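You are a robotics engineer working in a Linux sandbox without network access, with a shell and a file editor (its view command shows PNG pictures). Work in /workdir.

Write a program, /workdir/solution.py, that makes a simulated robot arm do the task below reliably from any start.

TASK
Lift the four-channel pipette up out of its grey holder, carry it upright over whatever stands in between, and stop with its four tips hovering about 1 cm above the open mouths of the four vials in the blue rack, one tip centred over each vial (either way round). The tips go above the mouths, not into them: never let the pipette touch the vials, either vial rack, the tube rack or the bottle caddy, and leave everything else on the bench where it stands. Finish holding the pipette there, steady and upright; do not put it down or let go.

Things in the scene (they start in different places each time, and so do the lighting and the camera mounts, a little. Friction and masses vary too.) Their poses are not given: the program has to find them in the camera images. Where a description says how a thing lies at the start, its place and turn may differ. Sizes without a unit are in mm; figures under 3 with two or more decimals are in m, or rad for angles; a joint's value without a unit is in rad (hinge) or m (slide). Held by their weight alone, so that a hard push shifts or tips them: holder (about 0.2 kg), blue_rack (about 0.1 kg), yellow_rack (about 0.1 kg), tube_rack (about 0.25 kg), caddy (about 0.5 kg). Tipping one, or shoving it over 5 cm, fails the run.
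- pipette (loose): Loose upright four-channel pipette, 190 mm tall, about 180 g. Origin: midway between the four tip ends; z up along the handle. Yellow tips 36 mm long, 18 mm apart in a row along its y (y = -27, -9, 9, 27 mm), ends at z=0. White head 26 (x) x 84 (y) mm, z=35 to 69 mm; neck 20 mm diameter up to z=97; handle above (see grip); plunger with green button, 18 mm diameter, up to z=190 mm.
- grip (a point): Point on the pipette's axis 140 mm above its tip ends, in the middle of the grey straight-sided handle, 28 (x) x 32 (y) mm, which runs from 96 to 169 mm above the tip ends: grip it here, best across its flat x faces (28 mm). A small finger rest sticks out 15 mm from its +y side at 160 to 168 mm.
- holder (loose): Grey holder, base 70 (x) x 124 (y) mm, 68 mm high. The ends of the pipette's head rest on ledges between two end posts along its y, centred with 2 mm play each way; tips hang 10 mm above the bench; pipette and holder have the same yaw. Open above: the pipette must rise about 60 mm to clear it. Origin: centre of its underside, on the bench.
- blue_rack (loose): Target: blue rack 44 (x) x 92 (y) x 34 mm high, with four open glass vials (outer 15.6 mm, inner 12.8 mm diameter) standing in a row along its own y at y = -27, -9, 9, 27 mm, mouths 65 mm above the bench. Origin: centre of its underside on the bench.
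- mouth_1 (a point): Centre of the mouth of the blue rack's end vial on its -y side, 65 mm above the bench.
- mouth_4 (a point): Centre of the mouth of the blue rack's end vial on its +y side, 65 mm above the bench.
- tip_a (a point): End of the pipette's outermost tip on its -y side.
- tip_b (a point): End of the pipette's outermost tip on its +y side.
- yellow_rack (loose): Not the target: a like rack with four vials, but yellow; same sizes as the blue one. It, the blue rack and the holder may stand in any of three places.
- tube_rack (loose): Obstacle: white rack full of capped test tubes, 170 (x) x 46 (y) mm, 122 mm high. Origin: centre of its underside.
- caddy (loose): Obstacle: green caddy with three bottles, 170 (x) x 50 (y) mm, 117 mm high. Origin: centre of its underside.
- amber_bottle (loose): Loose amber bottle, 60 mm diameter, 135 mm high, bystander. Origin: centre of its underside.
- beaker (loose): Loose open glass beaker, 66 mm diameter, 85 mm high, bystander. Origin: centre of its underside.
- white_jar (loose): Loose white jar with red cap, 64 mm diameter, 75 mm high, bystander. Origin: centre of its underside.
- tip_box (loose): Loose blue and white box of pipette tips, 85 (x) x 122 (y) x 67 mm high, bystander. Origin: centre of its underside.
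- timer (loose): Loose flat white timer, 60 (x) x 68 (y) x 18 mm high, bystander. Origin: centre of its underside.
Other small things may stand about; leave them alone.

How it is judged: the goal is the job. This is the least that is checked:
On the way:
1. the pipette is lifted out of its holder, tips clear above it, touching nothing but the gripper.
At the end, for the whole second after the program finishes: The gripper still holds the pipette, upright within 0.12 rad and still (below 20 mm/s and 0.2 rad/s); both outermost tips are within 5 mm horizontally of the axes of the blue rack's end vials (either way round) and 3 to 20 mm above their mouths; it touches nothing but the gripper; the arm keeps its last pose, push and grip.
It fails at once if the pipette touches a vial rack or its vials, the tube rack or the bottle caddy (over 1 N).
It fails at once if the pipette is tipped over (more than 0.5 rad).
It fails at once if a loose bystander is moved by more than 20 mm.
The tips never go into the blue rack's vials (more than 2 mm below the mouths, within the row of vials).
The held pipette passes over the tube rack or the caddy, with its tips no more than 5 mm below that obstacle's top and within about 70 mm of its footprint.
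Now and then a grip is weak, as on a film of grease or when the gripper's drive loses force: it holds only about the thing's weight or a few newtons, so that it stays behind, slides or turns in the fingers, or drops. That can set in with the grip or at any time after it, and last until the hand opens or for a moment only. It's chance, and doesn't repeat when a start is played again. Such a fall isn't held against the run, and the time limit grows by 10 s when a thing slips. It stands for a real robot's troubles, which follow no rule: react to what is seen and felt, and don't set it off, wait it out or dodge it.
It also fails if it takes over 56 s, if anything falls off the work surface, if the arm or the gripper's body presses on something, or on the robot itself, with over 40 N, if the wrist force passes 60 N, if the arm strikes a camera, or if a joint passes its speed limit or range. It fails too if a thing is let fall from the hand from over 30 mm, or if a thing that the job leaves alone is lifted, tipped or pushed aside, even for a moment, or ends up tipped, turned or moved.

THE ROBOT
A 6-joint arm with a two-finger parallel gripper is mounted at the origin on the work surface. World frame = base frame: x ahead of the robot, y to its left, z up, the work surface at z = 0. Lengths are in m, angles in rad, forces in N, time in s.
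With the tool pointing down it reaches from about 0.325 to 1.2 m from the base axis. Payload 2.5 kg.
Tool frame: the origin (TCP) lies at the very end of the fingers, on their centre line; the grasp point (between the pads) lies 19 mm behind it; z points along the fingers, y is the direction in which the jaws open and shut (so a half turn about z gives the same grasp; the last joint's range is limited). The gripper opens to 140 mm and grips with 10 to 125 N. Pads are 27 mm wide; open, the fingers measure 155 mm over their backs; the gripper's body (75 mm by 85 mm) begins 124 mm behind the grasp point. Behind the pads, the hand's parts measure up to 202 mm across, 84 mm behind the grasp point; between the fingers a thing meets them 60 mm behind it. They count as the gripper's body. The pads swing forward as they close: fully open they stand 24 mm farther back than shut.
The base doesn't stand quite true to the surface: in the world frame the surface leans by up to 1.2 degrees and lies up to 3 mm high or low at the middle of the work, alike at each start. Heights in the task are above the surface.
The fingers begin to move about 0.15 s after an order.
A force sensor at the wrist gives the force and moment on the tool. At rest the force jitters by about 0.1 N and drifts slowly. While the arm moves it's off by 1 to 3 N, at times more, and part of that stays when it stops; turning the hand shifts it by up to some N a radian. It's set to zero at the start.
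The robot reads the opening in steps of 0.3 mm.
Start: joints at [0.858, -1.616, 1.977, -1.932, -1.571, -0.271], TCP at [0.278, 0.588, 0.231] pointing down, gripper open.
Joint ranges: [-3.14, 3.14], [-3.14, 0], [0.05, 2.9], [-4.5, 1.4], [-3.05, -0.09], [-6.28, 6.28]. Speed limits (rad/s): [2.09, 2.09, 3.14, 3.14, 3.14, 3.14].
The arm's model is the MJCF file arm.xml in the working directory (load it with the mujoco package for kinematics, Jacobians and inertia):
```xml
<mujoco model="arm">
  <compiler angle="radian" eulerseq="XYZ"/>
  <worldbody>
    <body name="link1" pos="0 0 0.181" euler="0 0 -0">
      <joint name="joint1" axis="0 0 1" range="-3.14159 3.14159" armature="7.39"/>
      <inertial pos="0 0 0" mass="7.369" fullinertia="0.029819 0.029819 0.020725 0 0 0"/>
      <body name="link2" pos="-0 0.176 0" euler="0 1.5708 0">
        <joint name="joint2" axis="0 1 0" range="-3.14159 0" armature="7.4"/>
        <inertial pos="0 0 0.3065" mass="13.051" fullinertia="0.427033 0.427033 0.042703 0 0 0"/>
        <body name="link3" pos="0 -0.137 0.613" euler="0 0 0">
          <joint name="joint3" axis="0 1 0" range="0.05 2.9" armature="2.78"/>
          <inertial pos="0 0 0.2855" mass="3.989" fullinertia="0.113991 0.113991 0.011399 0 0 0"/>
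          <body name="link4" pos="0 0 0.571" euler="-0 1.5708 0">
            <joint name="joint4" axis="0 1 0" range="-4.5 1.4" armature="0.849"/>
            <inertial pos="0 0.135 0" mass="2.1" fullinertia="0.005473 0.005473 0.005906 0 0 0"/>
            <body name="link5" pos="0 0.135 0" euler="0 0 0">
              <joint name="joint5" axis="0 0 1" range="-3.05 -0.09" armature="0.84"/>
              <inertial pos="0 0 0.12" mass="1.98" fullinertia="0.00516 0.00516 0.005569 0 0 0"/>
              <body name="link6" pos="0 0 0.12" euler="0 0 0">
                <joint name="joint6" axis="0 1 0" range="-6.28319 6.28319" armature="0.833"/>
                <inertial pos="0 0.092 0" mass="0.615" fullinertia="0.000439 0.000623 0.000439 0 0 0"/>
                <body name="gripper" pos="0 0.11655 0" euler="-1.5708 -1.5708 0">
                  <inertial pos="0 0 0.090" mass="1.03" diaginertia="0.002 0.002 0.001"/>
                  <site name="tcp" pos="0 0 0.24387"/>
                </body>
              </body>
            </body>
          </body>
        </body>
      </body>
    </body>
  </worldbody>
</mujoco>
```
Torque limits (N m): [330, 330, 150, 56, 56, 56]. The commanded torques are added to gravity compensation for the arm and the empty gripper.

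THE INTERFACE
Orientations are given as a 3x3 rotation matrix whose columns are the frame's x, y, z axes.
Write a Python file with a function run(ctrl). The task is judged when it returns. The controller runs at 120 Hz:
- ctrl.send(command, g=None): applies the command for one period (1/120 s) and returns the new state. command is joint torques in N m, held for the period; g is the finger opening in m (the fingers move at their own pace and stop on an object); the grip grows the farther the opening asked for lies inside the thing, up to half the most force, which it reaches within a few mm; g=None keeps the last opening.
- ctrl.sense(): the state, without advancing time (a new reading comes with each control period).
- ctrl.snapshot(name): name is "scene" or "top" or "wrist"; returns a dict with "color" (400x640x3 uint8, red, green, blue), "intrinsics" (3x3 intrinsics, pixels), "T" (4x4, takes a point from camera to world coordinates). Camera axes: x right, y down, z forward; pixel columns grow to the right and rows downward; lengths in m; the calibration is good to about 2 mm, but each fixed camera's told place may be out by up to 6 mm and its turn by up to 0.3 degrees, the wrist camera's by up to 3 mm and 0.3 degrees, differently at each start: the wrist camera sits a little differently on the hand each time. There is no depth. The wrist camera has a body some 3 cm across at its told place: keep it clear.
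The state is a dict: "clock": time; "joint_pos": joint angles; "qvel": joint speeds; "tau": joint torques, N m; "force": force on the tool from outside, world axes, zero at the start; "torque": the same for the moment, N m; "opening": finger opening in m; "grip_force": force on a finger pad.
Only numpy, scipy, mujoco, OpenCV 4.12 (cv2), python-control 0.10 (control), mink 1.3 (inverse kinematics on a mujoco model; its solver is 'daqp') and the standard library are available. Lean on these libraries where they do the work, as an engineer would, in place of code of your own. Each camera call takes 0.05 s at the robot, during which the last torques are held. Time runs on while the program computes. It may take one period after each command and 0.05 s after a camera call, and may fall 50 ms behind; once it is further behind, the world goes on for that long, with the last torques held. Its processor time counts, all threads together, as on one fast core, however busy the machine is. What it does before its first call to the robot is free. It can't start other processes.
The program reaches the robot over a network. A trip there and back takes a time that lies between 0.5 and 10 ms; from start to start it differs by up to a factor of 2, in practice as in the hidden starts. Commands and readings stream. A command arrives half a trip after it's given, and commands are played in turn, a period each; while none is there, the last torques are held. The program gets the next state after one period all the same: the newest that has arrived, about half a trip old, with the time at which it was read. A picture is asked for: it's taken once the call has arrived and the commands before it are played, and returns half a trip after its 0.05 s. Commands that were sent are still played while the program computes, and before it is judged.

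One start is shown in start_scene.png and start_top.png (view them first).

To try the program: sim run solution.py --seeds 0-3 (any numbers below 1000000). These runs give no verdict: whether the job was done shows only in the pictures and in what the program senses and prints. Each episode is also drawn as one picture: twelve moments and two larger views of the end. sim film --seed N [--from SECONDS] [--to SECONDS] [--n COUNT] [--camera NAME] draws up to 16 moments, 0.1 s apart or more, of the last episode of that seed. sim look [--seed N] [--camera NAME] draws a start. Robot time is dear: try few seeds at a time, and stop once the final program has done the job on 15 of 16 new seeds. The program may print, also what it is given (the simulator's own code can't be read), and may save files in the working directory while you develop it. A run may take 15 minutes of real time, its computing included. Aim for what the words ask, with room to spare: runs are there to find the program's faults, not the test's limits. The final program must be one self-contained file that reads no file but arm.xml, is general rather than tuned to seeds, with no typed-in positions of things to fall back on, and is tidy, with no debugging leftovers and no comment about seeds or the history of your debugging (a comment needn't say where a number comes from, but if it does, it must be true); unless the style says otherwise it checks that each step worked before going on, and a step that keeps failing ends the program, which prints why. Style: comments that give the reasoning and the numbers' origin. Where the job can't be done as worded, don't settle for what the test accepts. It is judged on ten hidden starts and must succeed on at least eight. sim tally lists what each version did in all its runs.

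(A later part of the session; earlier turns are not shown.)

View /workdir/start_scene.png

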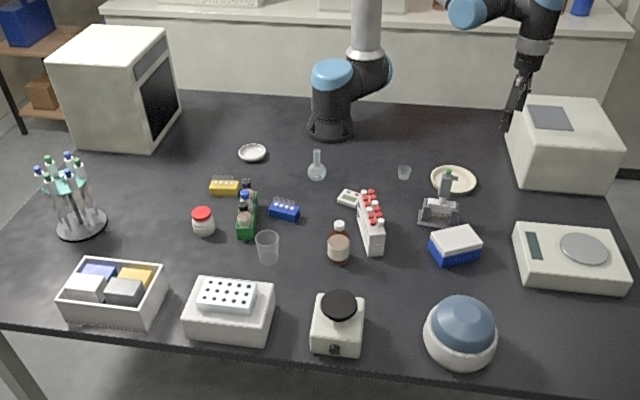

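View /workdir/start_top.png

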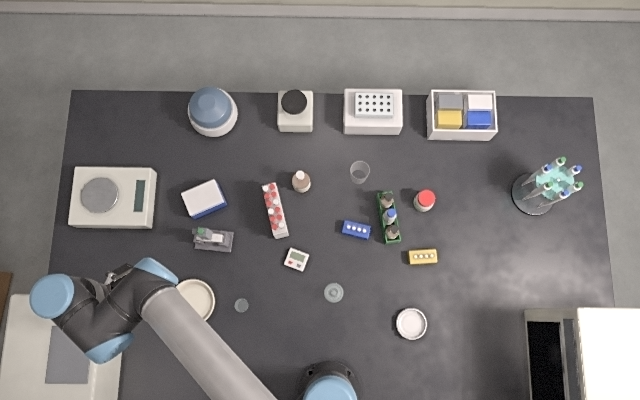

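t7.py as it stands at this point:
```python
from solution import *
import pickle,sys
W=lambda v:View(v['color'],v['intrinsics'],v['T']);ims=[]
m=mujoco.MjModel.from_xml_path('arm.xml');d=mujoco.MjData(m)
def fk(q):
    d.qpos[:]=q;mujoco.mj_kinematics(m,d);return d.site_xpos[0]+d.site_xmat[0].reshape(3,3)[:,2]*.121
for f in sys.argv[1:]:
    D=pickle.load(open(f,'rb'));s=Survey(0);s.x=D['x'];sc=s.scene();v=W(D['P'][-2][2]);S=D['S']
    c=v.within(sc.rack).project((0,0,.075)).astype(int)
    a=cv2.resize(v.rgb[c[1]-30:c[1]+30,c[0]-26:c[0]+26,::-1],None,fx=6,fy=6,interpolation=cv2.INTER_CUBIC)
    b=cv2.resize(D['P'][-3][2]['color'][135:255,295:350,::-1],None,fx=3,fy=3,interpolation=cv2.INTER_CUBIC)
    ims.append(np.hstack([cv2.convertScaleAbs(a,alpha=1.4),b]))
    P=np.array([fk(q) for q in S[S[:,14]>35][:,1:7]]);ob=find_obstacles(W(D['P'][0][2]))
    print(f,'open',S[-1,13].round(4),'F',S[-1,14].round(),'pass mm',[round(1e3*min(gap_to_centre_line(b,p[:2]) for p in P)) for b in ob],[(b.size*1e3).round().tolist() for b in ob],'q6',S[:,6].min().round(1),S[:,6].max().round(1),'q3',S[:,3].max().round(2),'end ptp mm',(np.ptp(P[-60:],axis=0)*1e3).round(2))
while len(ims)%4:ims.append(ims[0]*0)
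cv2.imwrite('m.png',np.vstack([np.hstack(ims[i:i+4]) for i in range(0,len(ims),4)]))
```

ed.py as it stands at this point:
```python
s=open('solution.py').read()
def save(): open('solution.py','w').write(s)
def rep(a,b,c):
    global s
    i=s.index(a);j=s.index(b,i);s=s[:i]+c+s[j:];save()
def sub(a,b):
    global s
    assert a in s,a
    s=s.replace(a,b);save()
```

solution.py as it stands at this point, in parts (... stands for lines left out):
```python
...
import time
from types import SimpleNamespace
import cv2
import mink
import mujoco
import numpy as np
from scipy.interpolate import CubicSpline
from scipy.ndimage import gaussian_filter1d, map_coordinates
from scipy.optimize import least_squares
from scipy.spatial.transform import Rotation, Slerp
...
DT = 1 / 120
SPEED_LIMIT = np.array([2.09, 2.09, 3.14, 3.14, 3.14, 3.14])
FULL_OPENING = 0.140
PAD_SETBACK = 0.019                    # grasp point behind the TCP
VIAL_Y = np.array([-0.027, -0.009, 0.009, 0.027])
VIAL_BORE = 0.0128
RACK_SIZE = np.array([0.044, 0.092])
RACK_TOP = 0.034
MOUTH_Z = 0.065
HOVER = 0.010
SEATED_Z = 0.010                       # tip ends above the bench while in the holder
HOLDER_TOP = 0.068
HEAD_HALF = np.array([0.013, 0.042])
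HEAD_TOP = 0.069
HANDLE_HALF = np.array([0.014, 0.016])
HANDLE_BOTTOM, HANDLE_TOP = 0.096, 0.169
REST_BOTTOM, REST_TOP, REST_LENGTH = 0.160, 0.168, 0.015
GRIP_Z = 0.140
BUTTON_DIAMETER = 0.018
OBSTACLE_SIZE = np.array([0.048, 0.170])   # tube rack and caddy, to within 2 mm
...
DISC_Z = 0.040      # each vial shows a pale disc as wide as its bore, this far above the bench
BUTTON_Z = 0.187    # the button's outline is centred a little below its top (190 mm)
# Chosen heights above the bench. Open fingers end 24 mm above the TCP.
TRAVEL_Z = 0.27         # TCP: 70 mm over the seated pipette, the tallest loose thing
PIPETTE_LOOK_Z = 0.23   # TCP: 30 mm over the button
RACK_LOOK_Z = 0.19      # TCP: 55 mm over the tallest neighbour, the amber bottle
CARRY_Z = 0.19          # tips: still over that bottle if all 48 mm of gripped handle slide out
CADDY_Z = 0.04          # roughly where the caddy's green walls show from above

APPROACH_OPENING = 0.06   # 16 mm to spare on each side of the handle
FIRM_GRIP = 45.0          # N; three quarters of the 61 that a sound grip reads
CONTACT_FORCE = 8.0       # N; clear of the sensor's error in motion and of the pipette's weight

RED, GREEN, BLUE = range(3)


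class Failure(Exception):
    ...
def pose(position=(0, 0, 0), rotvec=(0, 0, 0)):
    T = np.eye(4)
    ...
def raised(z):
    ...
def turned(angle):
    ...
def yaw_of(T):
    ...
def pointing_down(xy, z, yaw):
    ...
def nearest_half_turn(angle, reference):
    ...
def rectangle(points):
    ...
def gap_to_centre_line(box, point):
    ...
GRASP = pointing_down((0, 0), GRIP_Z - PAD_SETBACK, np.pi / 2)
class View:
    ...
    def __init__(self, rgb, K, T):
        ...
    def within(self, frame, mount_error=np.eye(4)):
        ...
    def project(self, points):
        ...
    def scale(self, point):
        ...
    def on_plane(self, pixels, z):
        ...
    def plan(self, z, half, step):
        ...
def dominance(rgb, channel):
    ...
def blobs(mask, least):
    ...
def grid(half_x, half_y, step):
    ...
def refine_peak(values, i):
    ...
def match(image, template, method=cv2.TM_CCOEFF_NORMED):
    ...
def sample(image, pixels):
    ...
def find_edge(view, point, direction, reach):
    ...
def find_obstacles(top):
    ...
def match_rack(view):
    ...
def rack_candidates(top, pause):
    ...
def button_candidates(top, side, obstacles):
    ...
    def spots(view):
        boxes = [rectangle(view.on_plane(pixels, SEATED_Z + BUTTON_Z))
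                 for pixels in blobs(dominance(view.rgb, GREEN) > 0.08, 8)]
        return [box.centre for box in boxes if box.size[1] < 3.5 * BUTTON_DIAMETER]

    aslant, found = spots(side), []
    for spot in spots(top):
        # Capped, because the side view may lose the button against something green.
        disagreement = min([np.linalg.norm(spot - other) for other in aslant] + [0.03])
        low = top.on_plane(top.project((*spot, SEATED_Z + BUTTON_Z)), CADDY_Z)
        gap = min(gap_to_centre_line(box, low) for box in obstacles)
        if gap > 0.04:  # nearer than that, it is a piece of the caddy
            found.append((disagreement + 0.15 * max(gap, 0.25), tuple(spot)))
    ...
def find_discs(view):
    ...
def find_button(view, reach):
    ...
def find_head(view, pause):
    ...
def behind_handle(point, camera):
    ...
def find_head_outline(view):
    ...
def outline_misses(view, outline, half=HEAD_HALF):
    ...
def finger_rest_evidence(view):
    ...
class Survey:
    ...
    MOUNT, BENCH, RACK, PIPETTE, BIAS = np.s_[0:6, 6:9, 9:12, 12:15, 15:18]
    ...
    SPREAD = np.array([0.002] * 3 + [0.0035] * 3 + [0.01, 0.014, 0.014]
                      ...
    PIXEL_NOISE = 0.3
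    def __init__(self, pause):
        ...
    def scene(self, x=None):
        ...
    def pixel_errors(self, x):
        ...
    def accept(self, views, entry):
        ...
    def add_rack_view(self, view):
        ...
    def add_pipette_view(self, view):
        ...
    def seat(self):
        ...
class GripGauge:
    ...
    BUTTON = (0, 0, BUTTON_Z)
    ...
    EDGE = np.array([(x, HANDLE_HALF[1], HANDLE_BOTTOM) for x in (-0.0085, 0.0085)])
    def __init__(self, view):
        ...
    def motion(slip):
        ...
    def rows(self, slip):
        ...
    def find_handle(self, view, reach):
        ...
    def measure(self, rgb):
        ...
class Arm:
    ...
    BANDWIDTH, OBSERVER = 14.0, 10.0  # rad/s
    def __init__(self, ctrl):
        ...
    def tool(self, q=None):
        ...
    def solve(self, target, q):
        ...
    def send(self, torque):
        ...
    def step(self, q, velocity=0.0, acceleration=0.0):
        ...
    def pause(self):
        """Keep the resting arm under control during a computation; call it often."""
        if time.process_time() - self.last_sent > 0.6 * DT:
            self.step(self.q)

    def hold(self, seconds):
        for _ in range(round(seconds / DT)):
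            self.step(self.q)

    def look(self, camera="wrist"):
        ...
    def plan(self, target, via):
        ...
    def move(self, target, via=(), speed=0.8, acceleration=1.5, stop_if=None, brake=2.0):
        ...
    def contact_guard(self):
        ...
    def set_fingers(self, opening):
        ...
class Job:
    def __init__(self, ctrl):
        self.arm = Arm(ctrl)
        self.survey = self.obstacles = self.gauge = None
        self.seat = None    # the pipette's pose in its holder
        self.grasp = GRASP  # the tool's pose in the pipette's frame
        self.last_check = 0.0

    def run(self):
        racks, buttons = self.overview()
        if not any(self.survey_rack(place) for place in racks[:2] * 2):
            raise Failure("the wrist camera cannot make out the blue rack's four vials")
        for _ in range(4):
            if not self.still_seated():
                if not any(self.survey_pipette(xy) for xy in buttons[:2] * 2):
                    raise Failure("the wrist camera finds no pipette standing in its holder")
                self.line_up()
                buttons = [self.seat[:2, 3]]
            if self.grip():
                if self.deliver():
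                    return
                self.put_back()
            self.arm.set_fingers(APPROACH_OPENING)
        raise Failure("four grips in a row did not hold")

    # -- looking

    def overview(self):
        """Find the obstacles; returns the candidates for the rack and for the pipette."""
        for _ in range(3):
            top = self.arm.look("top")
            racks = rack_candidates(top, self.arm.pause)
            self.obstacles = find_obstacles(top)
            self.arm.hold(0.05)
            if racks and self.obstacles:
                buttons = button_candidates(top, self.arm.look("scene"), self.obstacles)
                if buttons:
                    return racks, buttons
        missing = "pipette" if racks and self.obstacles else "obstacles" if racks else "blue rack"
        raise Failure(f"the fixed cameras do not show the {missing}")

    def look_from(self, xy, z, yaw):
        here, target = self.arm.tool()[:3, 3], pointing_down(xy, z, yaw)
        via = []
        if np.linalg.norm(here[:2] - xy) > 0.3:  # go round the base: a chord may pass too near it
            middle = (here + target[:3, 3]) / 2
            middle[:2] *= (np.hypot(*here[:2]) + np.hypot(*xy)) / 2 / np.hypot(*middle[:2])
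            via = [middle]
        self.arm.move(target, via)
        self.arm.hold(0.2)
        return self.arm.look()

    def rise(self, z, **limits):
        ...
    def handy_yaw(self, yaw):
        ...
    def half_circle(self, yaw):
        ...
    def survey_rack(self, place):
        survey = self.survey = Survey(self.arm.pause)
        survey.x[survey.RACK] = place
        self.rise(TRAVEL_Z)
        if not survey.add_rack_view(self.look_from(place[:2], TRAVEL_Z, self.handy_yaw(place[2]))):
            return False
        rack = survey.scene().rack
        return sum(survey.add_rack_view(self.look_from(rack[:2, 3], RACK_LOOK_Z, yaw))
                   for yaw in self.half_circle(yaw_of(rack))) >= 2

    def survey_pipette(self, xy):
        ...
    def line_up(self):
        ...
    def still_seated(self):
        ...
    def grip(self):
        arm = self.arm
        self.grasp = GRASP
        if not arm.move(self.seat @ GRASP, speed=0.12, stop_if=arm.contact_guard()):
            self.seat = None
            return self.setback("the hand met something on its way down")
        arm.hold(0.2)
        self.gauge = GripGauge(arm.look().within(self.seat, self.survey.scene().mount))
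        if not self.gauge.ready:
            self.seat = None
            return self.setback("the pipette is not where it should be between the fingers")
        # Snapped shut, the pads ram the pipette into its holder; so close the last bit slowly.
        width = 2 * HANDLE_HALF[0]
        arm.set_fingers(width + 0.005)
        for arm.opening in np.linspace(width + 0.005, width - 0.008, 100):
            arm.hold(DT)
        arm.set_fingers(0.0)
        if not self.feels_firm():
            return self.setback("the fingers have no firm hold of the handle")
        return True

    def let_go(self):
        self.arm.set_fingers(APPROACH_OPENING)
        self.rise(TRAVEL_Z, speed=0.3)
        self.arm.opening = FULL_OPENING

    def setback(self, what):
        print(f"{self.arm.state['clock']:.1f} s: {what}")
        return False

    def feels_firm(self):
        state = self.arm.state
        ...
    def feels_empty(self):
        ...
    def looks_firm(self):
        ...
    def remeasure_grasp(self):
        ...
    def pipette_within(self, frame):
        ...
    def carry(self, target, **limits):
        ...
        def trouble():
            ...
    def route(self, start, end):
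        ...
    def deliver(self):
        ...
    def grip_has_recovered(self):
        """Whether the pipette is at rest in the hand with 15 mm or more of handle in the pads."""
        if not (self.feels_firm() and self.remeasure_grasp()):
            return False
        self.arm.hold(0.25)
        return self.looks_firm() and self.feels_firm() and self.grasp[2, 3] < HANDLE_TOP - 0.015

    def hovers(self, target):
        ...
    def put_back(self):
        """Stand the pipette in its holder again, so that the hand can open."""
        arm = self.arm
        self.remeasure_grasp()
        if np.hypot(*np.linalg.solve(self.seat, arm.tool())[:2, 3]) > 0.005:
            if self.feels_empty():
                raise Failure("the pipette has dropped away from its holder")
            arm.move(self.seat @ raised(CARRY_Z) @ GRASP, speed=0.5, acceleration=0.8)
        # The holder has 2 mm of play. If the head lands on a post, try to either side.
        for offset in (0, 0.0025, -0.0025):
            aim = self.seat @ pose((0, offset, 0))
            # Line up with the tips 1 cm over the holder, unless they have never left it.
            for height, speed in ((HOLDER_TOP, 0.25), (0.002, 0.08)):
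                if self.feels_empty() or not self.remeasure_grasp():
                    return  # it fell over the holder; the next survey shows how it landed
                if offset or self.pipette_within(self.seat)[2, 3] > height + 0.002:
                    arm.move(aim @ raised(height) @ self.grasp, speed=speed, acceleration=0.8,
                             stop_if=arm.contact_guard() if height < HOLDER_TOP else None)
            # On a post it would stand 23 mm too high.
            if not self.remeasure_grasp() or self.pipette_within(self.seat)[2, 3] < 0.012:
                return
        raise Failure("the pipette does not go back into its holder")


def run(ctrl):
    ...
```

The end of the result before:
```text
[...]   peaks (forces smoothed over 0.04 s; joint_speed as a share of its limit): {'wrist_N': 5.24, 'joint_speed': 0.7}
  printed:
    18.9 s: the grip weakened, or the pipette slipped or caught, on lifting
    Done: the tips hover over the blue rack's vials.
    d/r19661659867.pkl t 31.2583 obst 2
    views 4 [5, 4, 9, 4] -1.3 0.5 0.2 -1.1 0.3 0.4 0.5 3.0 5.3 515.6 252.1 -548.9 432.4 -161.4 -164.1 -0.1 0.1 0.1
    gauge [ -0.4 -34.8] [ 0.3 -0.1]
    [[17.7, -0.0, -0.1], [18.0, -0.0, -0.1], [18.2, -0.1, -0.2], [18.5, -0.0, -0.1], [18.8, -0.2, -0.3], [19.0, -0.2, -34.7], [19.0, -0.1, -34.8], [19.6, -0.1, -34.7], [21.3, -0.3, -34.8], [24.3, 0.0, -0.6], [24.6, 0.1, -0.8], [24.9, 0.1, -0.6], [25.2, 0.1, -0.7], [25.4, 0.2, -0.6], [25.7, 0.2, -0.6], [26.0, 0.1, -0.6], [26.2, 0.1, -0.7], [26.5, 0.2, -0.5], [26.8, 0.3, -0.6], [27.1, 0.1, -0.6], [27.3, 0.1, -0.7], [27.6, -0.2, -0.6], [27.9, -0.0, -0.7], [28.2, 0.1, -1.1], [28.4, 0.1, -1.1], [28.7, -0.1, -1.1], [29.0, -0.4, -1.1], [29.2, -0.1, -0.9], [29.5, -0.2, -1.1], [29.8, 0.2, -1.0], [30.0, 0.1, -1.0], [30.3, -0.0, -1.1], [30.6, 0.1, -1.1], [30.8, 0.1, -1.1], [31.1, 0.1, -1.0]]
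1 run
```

```bash
cd /workdir; python -c "
import pickle,numpy as np
np.set_printoptions(precision=4,suppress=True,linewidth=200)
S=pickle.load(open('d/r19621708026.pkl','rb'))['S'];print(S[(S[:,0]>28.3)&(S[:,0]<29.4)][::4][:,[0,9,14]].T.round(2))"
sed -i 's/if not (self.feels_firm() and self.remeasure_grasp()):/if not (self.remeasure_grasp() and self.feels_firm()):/' solution.py
(cat solution.py rec.py inj.py; echo "AT,DUR,GAP=4.9,.05,.030") > dev.py; sim run dev.py --seeds 4| grep -v drawn
(cat solution.py rec.py inj.py; echo "AT,DUR,GAP=1.0,.1,.031") > dev.py; sim run dev.py --seeds 12
```

```text
[[28.31 28.34 28.38 28.41 28.44 28.48 28.62 28.66 28.69 28.72 28.76 28.79 28.82 28.86 28.89 28.92 28.96 28.99 29.02 29.06 29.09 29.19 29.22 29.26 29.29 29.32 29.36 29.39]
 [-2.77 -3.11 -2.47  3.77  4.42  3.11 -3.91 -2.15 -1.08 -0.36 -0.45 -0.92 -0.22 -0.96 -1.21 -1.98 -2.6  -2.99 -3.77 -3.03 -2.34 -1.59 -1.93 -1.68 -1.72 -1.71 -1.27 -1.68]
 [61.3  61.31 43.45 18.52 14.55 13.69 68.05 68.05 68.05 68.05 68.05 68.05 68.05 68.05 68.05 68.05 68.05 68.05 68.05 68.05 68.05 68.05 68.05 68.05 68.05 68.05 68.05 68.05]]
seed 4: ran (27.73 s)
  peaks (forces smoothed over 0.04 s; joint_speed as a share of its limit): {'wrist_N': 2.77, 'joint_speed': 0.7}
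  printed:
    22.8 s: the grip weakened, or the pipette slipped or caught, on the way
    Done: the tips hover over the blue rack's vials.
    d/r19874748906.pkl t 25.6167 obst 2
    views 4 [5, 5, 9, 4] -0.7 -0.0 -0.0 2.5 1.4 0.5 -1.0 -2.5 5.4 679.6 -3.8 -389.0 544.5 377.1 -576.7 0.0 -0.1 -0.0
    gauge [ -0.2 -12.7] [ 0.2 -0.1]
    [[18.0, 0.1, -0.6], [18.3, -0.1, -0.5], [18.6, -0.1, -0.4], [18.8, -0.0, -0.5], [19.1, -0.0, -0.3], [19.4, 0.1, -0.4], [19.6, 0.1, -0.3], [19.9, 0.1, -0.2], [20.2, -0.0, -0.1], [20.5, 0.2, -0.6], [20.7, -0.1, -0.9], [21.0, 0.0, -0.5], [21.3, -0.1, -0.7], [21.6, 0.1, -0.4], [21.8, -0.1, -0.4], [22.1, -0.2, -0.7], [22.4, -0.1, -0.7], [22.7, -0.0, -0.7], [22.8, 0.2, -12.5], [23.2, -0.0, -12.6], [23.4, -0.0, -12.6], [23.7, -0.0, -12.6], [24.0, 0.1, -12.5], [24.2, -0.0, -12.7], [24.5, 0.1, -12.5], [24.8, 0.1, -12.5], [25.2, 0.0, -12.6], [25.4, 0.0, -12.7]]
1 run
seed 12: ran (41.82 s, 0.07 s of it while the program computed)
  peaks (forces smoothed over 0.04 s; joint_speed as a share of its limit): {'wrist_N': 10.95, 'joint_speed': 0.7}
  printed:
    18.9 s: the grip weakened, or the pipette slipped or caught, on lifting
    Done: the tips hover over the blue rack's vials.
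    d/r19916482133.pkl t 39.6333 obst 2
    views 4 [9, 4, 9, 5] -0.3 0.4 0.2 2.4 1.8 0.4 1.1 -3.8 1.8 664.8 29.7 -464.2 466.2 -173.3 122.4 0.1 0.0 0.3
    gauge [ -0.5 -40. ] [ 1.5 -0.1]
    [[18.0, -0.2, -0.1], [18.2, -0.2, -0.1], [18.5, -0.5, -0.1], [18.8, -0.2, -0.2], [19.0, 1.4, -40.0], [19.0, 1.4, -39.9], [19.1, 1.3, -40.0], [19.2, 1.4, -39.9], [19.3, 1.3, -39.9], [19.8, 1.5, -39.9], [21.4, 1.3, -39.9], [33.2, -0.1, -0.2], [33.5, -0.2, -0.2], [33.8, -0.3, -0.1], [34.1, -0.2, -0.2], [34.4, 0.0, -0.5], [34.6, 0.0, -0.4], [34.9, 0.0, -0.5], [35.2, 0.1, -0.6], [35.5, 0.1, -0.5], [35.7, 0.0, -0.4], [36.0, -0.0, -0.5], [36.3, -0.0, -0.5], [36.6, -0.1, -0.6], [36.8, 0.0, -0.5], [37.1, -0.1, -0.5], [37.4, -0.3, -0.6], [37.7, -0.3, -0.7], [38.0, -0.3, -0.7], [38.2, -0.3, -0.8], [38.5, -0.3, -0.6], [38.8, -0.3, -0.7], [39.2, -0.2, -0.7], [39.4, -0.4, -0.7]]
seed 12 drawn, picture: /workdir/pics/film_21_12.png
1 run
```

```bash
cd /workdir; python t7.py d/r19874748906.pkl d/r19916482133.pkl d/r196*; cp m.png m0.png; python -c "
import pickle,numpy as np,cv2
np.set_printoptions(precision=3,suppress=True,linewidth=200)
D=pickle.load(open('d/r19916482133.pkl','rb'));S=D['S'];print(S[(S[:,0]>18.7)&(S[:,0]<22.4)][::10][:,[0,7,8,9,13,14]])
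P=[p for p in D['P'] if 17.9<p[1]['clock']<18.1 or 19.25<p[1]['clock']<22.5 or 33<p[1]['clock']<33.3]
a=np.hstack([cv2.resize(p[2]['color'][130:300,270:380,::-1],None,fx=3,fy=3) for p in P]);b=cv2.imread('m0.png');a=cv2.resize(a,(b.shape[1],a.shape[0]*b.shape[1]//a.shape[1]));cv2.imwrite('m.png',np.vstack([b,a]))"
```

View /workdir/m.png

```text
d/r19874748906.pkl open 0.0263 F 64.0 pass mm [0, 172] [[42.0, 143.0], [61.0, 189.0]] q6 -3.0 2.5 q3 2.07 end ptp mm [0.19 0.12 0.14]
d/r19916482133.pkl open 0.0266 F 61.0 pass mm [264, 0] [[40.0, 140.0], [67.0, 186.0]] q6 -4.0 2.3 q3 2.34 end ptp mm [0.22 0.17 0.3 ]
d/r19621708026.pkl open 0.0266 F 61.0 pass mm [187, 0] [[42.0, 143.0], [62.0, 185.0]] q6 -0.6 2.6 q3 2.25 end ptp mm [0.15 0.09 0.17]
d/r19661659867.pkl open 0.027 F 61.0 pass mm [0, 94] [[36.0, 147.0], [67.0, 186.0]] q6 -3.7 2.3 q3 2.39 end ptp mm [0.22 0.13 0.21]
[[18.708  1.471  0.823 -1.663  0.027 60.797]
 [18.85   0.414  1.255  2.98   0.031  0.018]
 [19.117 -0.182 -0.168 -0.336  0.023 64.156]
 [19.258  0.143  0.552 -6.882  0.023 64.1  ]
 [19.4   -0.122  0.203 -0.653  0.023 64.163]
 [19.483  0.073  0.616 -3.243  0.023 64.129]
 [19.567  0.05  -0.206 -1.911  0.023 64.139]
 [19.65   0.219 -0.21  -1.216  0.023 64.146]
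 [19.792  0.344 -0.194 -1.993  0.023 64.144]
 [19.875  0.196  0.185 -1.704  0.023 64.147]
 [19.958  0.454  0.283 -1.628  0.023 64.147]
 [20.042  0.25   0.91  -1.142  0.023 64.146]
 [20.125 -0.031 -0.028 -1.473  0.023 64.147]
 [20.208  0.732 -0.03  -0.992  0.023 64.147]
 [20.292  0.37   0.423 -1.287  0.023 64.147]
 [20.375 -0.073  0.217 -2.056  0.023 64.147]
 [20.458 -0.185 -0.025 -0.997  0.023 64.146]
 [20.542  0.492  0.415 -1.514  0.023 64.146]
 [20.625  0.37  -0.658 -2.116  0.023 64.146]
 [20.708  0.041  0.09  -2.216  0.023 64.146]
 [20.792  0.441  0.011 -1.816  0.023 64.147]
 [20.875 -0.068  0.579 -1.533  0.023 64.147]
 [20.958  0.738  0.712 -1.796  0.023 64.147]
 [21.042 -0.059  0.78  -1.769  0.023 64.147]
 [21.125 -0.253  0.56  -1.745  0.023 64.147]
 [21.208  0.013  0.22  -1.853  0.023 64.146]
 [21.292  0.035  0.4   -1.908  0.023 64.148]
 [21.442 -0.073  0.273 -1.795  0.023 64.149]
 [21.525  0.014  0.125 -1.815  0.023 64.147]
 [21.608  0.271  0.265  0.007  0.029  0.   ]
 [21.692  0.037 -0.141  0.508  0.05   0.   ]
 [21.775  0.038  0.131  0.584  0.06   0.   ]
 [21.858  0.317  0.222  0.284  0.06   0.   ]
 [22.     0.099  0.5    0.589  0.06   0.   ]
 [22.083  0.574  0.583 -2.464  0.06   0.   ]
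 [22.167 -0.039  0.679 -2.116  0.06   0.   ]
 [22.25   1.109  0.046 -0.567  0.06   0.   ]
 [22.333 -1.592 -1.137  1.164  0.06   0.   ]]
```

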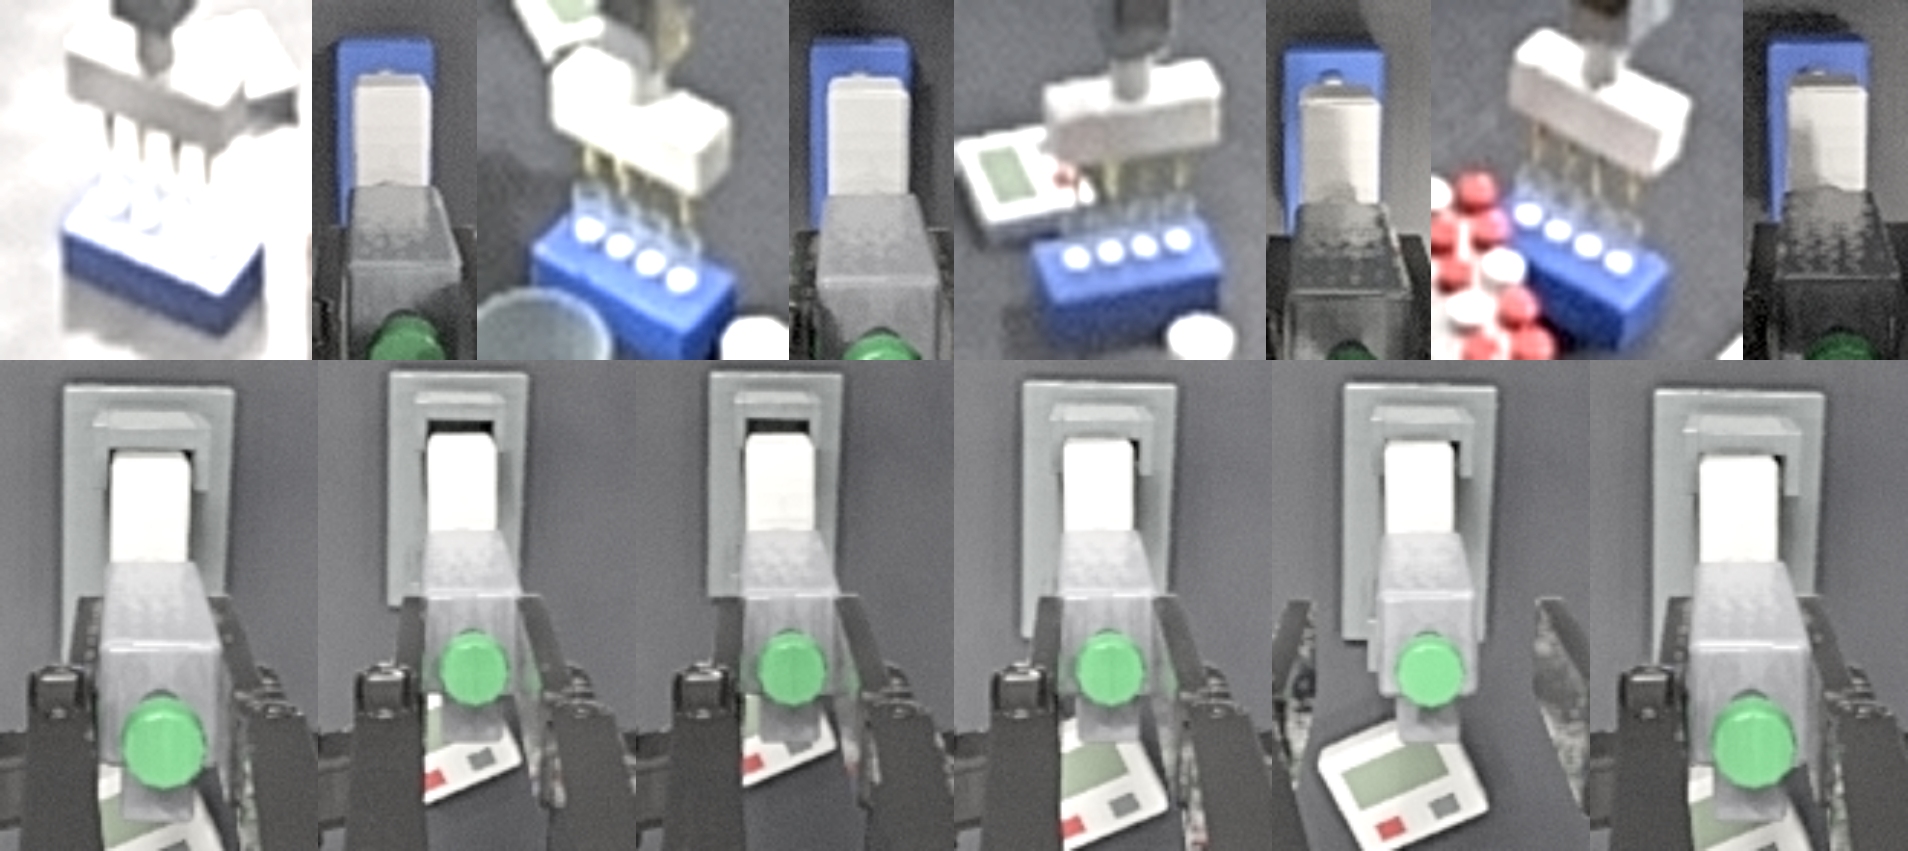

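```bash
cd /workdir; python - <<'E'
from ed import *
sub('''        self.step(self.q)
        return not braking''','''        self.hold(0.12 if braking else DT)  # the jolt of a stop could pass for a contact
        return not braking''')
rep("        racks, buttons = self.overview()","            if self.grip():",'''        top, side = self.arm.look("top"), self.arm.look("scene")
        for view in self.overviews(top):
            self.obstacles = max(self.obstacles, find_obstacles(view), key=len)
            if len(self.obstacles) == 2:
                break
        if not self.obstacles:
            raise Failure("neither the tube rack nor the caddy can be seen")
        if not any(self.survey_rack(place) for view in self.overviews(top)
                   for place in rack_candidates(view, self.arm.pause)[:2]):
            raise Failure("the blue rack's four vials cannot be made out")
        for _ in range(4):
            if not self.still_seated():
                if not any(self.survey_pipette(xy) for view in self.overviews(top)
                           for xy in button_candidates(view, side, self.obstacles)[:2]):
                    raise Failure("no pipette can be seen standing in its holder")
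                self.line_up()
''')
rep("    def overview(self)","    def look_from",'''    def overviews(self, top):
        """The top camera's picture; then, if glare spoilt that, one from the hand held high."""
        yield top
        if self.hand_overview is None:
            self.rise(TRAVEL_Z)
            self.hand_overview = self.look_from(*OVERVIEW_SPOT, self.handy_yaw(0.0))
        yield self.hand_overview

''')
sub("        self.survey = self.obstacles = self.gauge = None\n","        self.survey = self.gauge = self.hand_overview = None\n        self.obstacles = []\n")
sub("APPROACH_OPENING = 0.06 ","""# Straight ahead at about half reach, and so high that the wrist camera takes in 1.6 m of bench.
OVERVIEW_SPOT = (0.55, 0.0), 0.55

APPROACH_OPENING = 0.06 """)
sub('''        if gap > 0.04:  # nearer than that, it is a piece of the caddy
''','''        # Within 4 cm it is a piece of the caddy; beyond 40 cm it is outside the work area.
        if 0.04 < gap < 0.4:
''')
sub('''        if not survey.add_rack_view(self.look_from(place[:2], TRAVEL_Z, self.handy_yaw(place[2]))):
''','''        # If glare hides the discs from one side, try from the next.
        if not any(survey.add_rack_view(self.look_from(place[:2], TRAVEL_Z, yaw))
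                   for yaw in self.half_circle(place[2])[:2]):
''')
sub('''        for arm.opening in np.linspace(width + 0.005, width - 0.008, 100):
''','''        for opening in np.linspace(width + 0.005, width - 0.008, 100):
            arm.opening = opening
''')
rep("    def let_go","    def setback","")
rep("        # The holder has 2 mm of play.","        raise Failure(\"the pipette does not go",'''        # The holder has 2 mm of play. If the head lands on a post twice, try to either side.
        for offset in (0, 0, 0.0025, -0.0025):
            aim = self.seat @ pose((0, offset, 0))
            # Line up with the tips 1 cm over the holder, unless they have never left it.
            for height, speed in ((HOLDER_TOP, 0.25), (0.002, 0.08)):
                if self.feels_empty():
                    return  # it stayed in or fell over the holder; the next look shows how it stands
                if offset or self.pipette_within(self.seat)[2, 3] > height + 0.002:
                    arm.move(aim @ raised(height) @ self.grasp, speed=speed, acceleration=0.8,
                             stop_if=arm.contact_guard() if height < HOLDER_TOP else None)
                    self.remeasure_grasp()
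            if self.pipette_within(self.seat)[2, 3] < 0.012:  # on a post it would be 23 mm up
                return
''')
E
awk 'length>100{print FILENAME": "FNR}' solution.py; python -m pyflakes solution.py 2>&1|head -3
cat > bl.py <<'E'

_s=_Rec.snapshot
def _ss(s,n):
    v=_s(s,n)
    if n=='top': v=dict(v,color=v['color']*0+128)
    return v
_Rec.snapshot=_ss
E
(cat solution.py rec.py inj.py bl.py; echo "AT,DUR,GAP=0.9,.07,.031") > dev.py; sim run dev.py --seeds 13; sed -n '/^class Job/,$p' solution.py
```

```text
solution.py: 834
solution.py: 945
seed 13: ran (27.18 s)
  peaks (forces smoothed over 0.04 s; joint_speed as a share of its limit): {'wrist_N': 17.67, 'joint_speed': 0.7}
  printed:
    19.9 s: the grip weakened, or the pipette slipped or caught, on lifting
    Stopped: the pipette does not go back into its holder.
    d/r20045145880.pkl t 25.1 obst 2
    views 4 [4, 4, 9, 4] -1.4 -0.9 -0.3 -1.7 -2.6 -0.4 -0.8 1.3 -4.5 558.6 13.2 -598.7 542.2 -233.9 -454.9 -0.1 -0.2 0.1
    gauge [ -0.2 -18.3] [ 4.6 -0.3]
    [[18.9, -0.1, -0.3], [19.2, -0.2, -0.4], [19.5, -0.1, -0.3], [19.9, 4.5, -18.2], [20.7, 4.5, -18.1], [21.0, 4.6, -18.1], [21.7, 4.4, -18.2], [22.9, 4.5, -18.1], [23.6, 4.4, -18.3], [24.8, 4.5, -18.2]]
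seed 13 drawn, picture: /workdir/pics/film_22_13.png
1 run
class Job:
    def __init__(self, ctrl):
        self.arm = Arm(ctrl)
        self.survey = self.gauge = self.hand_overview = None
        self.obstacles = []
        self.seat = None    # the pipette's pose in its holder
        self.grasp = GRASP  # the tool's pose in the pipette's frame
        self.last_check = 0.0

    def run(self):
        top, side = self.arm.look("top"), self.arm.look("scene")
        for view in self.overviews(top):
            self.obstacles = max(self.obstacles, find_obstacles(view), key=len)
            if len(self.obstacles) == 2:
                break
        if not self.obstacles:
            raise Failure("neither the tube rack nor the caddy can be seen")
        if not any(self.survey_rack(place) for view in self.overviews(top)
                   for place in rack_candidates(view, self.arm.pause)[:2]):
            raise Failure("the blue rack's four vials cannot be made out")
        for _ in range(4):
            if not self.still_seated():
                if not any(self.survey_pipette(xy) for view in self.overviews(top)
                           for xy in button_candidates(view, side, self.obstacles)[:2]):
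                    raise Failure("no pipette can be seen standing in its holder")
                self.line_up()
            if self.grip():
                if self.deliver():
                    return
                self.put_back()
            self.arm.set_fingers(APPROACH_OPENING)
        raise Failure("four grips in a row did not hold")

    # -- looking

    def overviews(self, top):
        """The top camera's picture; then, if glare spoilt that, one from the hand held high."""
        yield top
        if self.hand_overview is None:
            self.rise(TRAVEL_Z)
            self.hand_overview = self.look_from(*OVERVIEW_SPOT, self.handy_yaw(0.0))
        yield self.hand_overview

    def look_from(self, xy, z, yaw):
        here, target = self.arm.tool()[:3, 3], pointing_down(xy, z, yaw)
        via = []
        if np.linalg.norm(here[:2] - xy) > 0.3:  # go round the base: a chord may pass too near it
            middle = (here + target[:3, 3]) / 2
            middle[:2] *= (np.hypot(*here[:2]) + np.hypot(*xy)) / 2 / np.hypot(*middle[:2])
            via = [middle]
        self.arm.move(target, via)
        self.arm.hold(0.2)
        return self.arm.look()

    def rise(self, z, **limits):
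        """Draw the tool straight back until the TCP is at height z."""
        tool = self.arm.tool()
        if tool[2, 3] < z - 0.01:
            self.arm.move(tool @ raised(tool[2, 3] - z), **limits)

    def handy_yaw(self, yaw):
        """`yaw`, give or take half turns, so that the hand turns little and tends to unwind.

        Pointing down, the hand's yaw is joint 1 minus joint 6. The factor 0.7 keeps it within
        4.9 rad, which leaves joint 6 in range wherever on the bench joint 1 points.
        """
        return nearest_half_turn(yaw, 0.7 * (self.arm.q[0] - self.arm.q[5]))

    def half_circle(self, yaw):
        """Three hand yaws a quarter turn apart, in the direction that unwinds the wrist."""
        first = self.handy_yaw(yaw)
        return first - np.copysign(np.pi / 2, first) * np.arange(3)

    def survey_rack(self, place):
        survey = self.survey = Survey(self.arm.pause)
        survey.x[survey.RACK] = place
        self.rise(TRAVEL_Z)
        # If glare hides the discs from one side, try from the next.
        if not any(survey.add_rack_view(self.look_from(place[:2], TRAVEL_Z, yaw))
                   for yaw in self.half_circle(place[2])[:2]):
            return False
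        rack = survey.scene().rack
        return sum(survey.add_rack_view(self.look_from(rack[:2, 3], RACK_LOOK_Z, yaw))
                   for yaw in self.half_circle(yaw_of(rack))) >= 2

    def survey_pipette(self, xy):
        survey = self.survey
        survey.pipette_views = []
        survey.x[survey.PIPETTE] = (*xy, 0)
        self.rise(TRAVEL_Z)
        self.arm.opening = FULL_OPENING  # out of the camera's way
        # If light or shade hides the head from one side, try from the next.
        if not any(survey.add_pipette_view(self.look_from(xy, TRAVEL_Z, yaw))
                   for yaw in self.half_circle(yaw_of(self.arm.tool()))[:2]):
            return False
        pipette = survey.scene().pipette
        return sum(survey.add_pipette_view(self.look_from(pipette[:2, 3], PIPETTE_LOOK_Z, yaw))
                   for yaw in self.half_circle(yaw_of(pipette))) >= 2

    # -- gripping

    def line_up(self):
        self.seat = self.survey.seat()
        self.arm.opening = APPROACH_OPENING
        self.arm.move(self.seat @ raised(0.09) @ GRASP)  # fingertips 2 cm over the button
        self.arm.set_fingers(APPROACH_OPENING)

    def still_seated(self):
        """After letting go: whether one picture shows the pipette back in place, saving a survey.

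        It may have shifted within the holder's play. Were it leaning or standing too high,
        button and head would disagree about that shift.
        """
        if self.seat is None:
            return False
        view = self.arm.look().within(self.seat, self.survey.scene().mount)
        button = find_button(view, 0.01)
        if button is None:
            return False
        shift = pose((*view.on_plane(button, BUTTON_Z), 0))
        view = view.within(shift)
        outline = find_head_outline(view)
        misses = [abs(outline_misses(view, outline[outline[:, 2] == axis])) for axis in (0, 1)]
        self.seat = self.seat @ shift
        return (np.linalg.norm(shift[:3, 3]) < 0.004
                and all(len(miss) and np.median(miss) < 0.0013 for miss in misses))

    def grip(self):
        arm = self.arm
        self.grasp = GRASP
        if not arm.move(self.seat @ GRASP, speed=0.12, stop_if=arm.contact_guard()):
            self.seat = None
            return self.setback("the hand met something on its way down")
        arm.hold(0.2)
        self.gauge = GripGauge(arm.look().within(self.seat, self.survey.scene().mount))
        if not self.gauge.ready:
            self.seat = None
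            return self.setback("the pipette is not where it should be between the fingers")
        # Snapped shut, the pads ram the pipette into its holder; so close the last bit slowly.
        width = 2 * HANDLE_HALF[0]
        arm.set_fingers(width + 0.005)
        for opening in np.linspace(width + 0.005, width - 0.008, 100):
            arm.opening = opening
            arm.hold(DT)
        arm.set_fingers(0.0)
        if not self.feels_firm():
            return self.setback("the fingers have no firm hold of the handle")
        return True

    def setback(self, what):
        print(f"{self.arm.state['clock']:.1f} s: {what}")
        return False

    def feels_firm(self):
        state = self.arm.state
        return state["grip_force"] > FIRM_GRIP and abs(state["opening"] - 2 * HANDLE_HALF[0]) < 0.003

    def feels_empty(self):
        return self.arm.state["opening"] < 0.004

    def looks_firm(self):
        """Whether the tips are still within 2 mm sideways and 3 mm in height of where they were."""
        grasp = self.gauge.measure(self.arm.look().rgb)
        self.last_check = self.arm.state["clock"]
        if grasp is None:
            return False
        _, sideways, up = (self.grasp @ np.linalg.inv(grasp))[:3, 3]
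        return abs(sideways) < 0.002 and abs(up) < 0.003

    def remeasure_grasp(self):
        grasp = self.gauge.measure(self.arm.look().rgb)
        if grasp is not None:
            self.grasp = grasp
        return grasp is not None

    def pipette_within(self, frame):
        """The held pipette's pose in `frame`, from the measured joint angles."""
        tool = self.arm.tool(self.arm.state["joint_pos"])
        return np.linalg.solve(frame, tool @ np.linalg.inv(self.grasp))

    # -- carrying

    def carry(self, target, **limits):
        """Take the pipette to `target`; returns False if a slip or a contact stopped it."""
        touched = self.arm.contact_guard()

        def trouble():
            # A picture leaves the arm without feedback for 0.06 s; allow 0.2 s to recover.
            due = self.arm.state["clock"] > self.last_check + 0.2
            return touched() or not self.feels_firm() or (due and not self.looks_firm())

        # 0.6 m/s^2 adds only 6 % to the load on the grip.
        return self.arm.move(target @ self.grasp, acceleration=0.6, stop_if=trouble, **limits)

    def route(self, start, end):
        """Poses that lead the pipette from `start` to `end` over the tube rack or the caddy.

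        The task asks for that even where neither stands right in between; the way then bends,
        as little as it can, over a place 3 cm or more from an obstacle's end.
        """
        spots = np.vstack([box.centre + np.outer(np.linspace(-0.055, 0.055, 23), box.axis)
                           for box in self.obstacles])
        before, after = (np.linalg.norm(spots - T[:2, 3], axis=1) for T in (start, end))
        best = np.argmin(before + after)
        share = before[best] / (before[best] + after[best])
        whole = np.linalg.solve(start, end)
        midway = start @ pose(share * whole[:3, 3], (0, 0, share * yaw_of(whole)))
        if np.linalg.norm(midway[:2, 3] - spots[best]) < 0.02:  # within its width as it is
            return [end]
        midway[:2, 3] = spots[best]
        return [midway, end]

    def deliver(self):
        """Lift, cross and lower; returns False if the pipette needs a fresh grip."""
        lifted = self.seat @ raised(CARRY_Z - SEATED_Z)
        if not self.carry(lifted, speed=0.18):
            return self.setback("the grip weakened, or the pipette slipped or caught, on lifting")
        rack = self.survey.scene().rack
        yaw = yaw_of(rack @ GRASP)
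        rack = rack @ turned(self.handy_yaw(yaw) - yaw)  # either way round will do
        above, hover = rack @ raised(CARRY_Z), rack @ raised(MOUTH_Z + HOVER)
        ahead = self.route(lifted, above)
        for _ in range(3):
            # Hard braking would swing a loosely held pipette.
            while ahead and self.carry(ahead[0], speed=0.4, brake=0.6):
                ahead.pop(0)
            if not ahead and self.carry(hover, speed=0.15) and self.hovers(hover):
                return True
            self.setback("the grip weakened, or the pipette slipped or caught, on the way")
            # Get the tips away from the vials before they can sink into them.
            self.rise((above @ GRASP)[2, 3], acceleration=0.6)
            if not self.grip_has_recovered():
                break
            ahead = ahead or [above]
        return self.setback("the grip cannot be trusted")

    def grip_has_recovered(self):
        """Whether the pipette is at rest in the hand with 15 mm or more of handle in the pads."""
        if not (self.remeasure_grasp() and self.feels_firm()):
            return False
        self.arm.hold(0.25)
        return self.looks_firm() and self.feels_firm() and self.grasp[2, 3] < HANDLE_TOP - 0.015

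    def hovers(self, target):
        """Let the arm settle, and check that the pipette is held at `target`."""
        for _ in range(2):
            self.arm.hold(0.15)
            if not (self.feels_firm() and self.looks_firm()):
                return False
        self.arm.hold(0.2)
        return self.feels_firm() and np.linalg.norm(self.pipette_within(target)[:3, 3]) < 0.0015

    def put_back(self):
        """Stand the pipette in its holder again, so that the hand can open."""
        arm = self.arm
        self.remeasure_grasp()
        if np.hypot(*np.linalg.solve(self.seat, arm.tool())[:2, 3]) > 0.005:
            if self.feels_empty():
                raise Failure("the pipette has dropped away from its holder")
            arm.move(self.seat @ raised(CARRY_Z) @ GRASP, speed=0.5, acceleration=0.8)
        # The holder has 2 mm of play. If the head lands on a post twice, try to either side.
        for offset in (0, 0, 0.0025, -0.0025):
            aim = self.seat @ pose((0, offset, 0))
            # Line up with the tips 1 cm over the holder, unless they have never left it.
            for height, speed in ((HOLDER_TOP, 0.25), (0.002, 0.08)):
                if self.feels_empty():
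                    return  # it stayed in or fell over the holder; the next look shows how it stands
                if offset or self.pipette_within(self.seat)[2, 3] > height + 0.002:
                    arm.move(aim @ raised(height) @ self.grasp, speed=speed, acceleration=0.8,
                             stop_if=arm.contact_guard() if height < HOLDER_TOP else None)
                    self.remeasure_grasp()
            if self.pipette_within(self.seat)[2, 3] < 0.012:  # on a post it would be 23 mm up
                return
        raise Failure("the pipette does not go back into its holder")


def run(ctrl):
    job = Job(ctrl)
    try:
        job.run()
        print("Done: the tips hover over the blue rack's vials.")
    except Failure as failure:
        print(f"Stopped: {failure}.")
        job.arm.hold(0.3)
```

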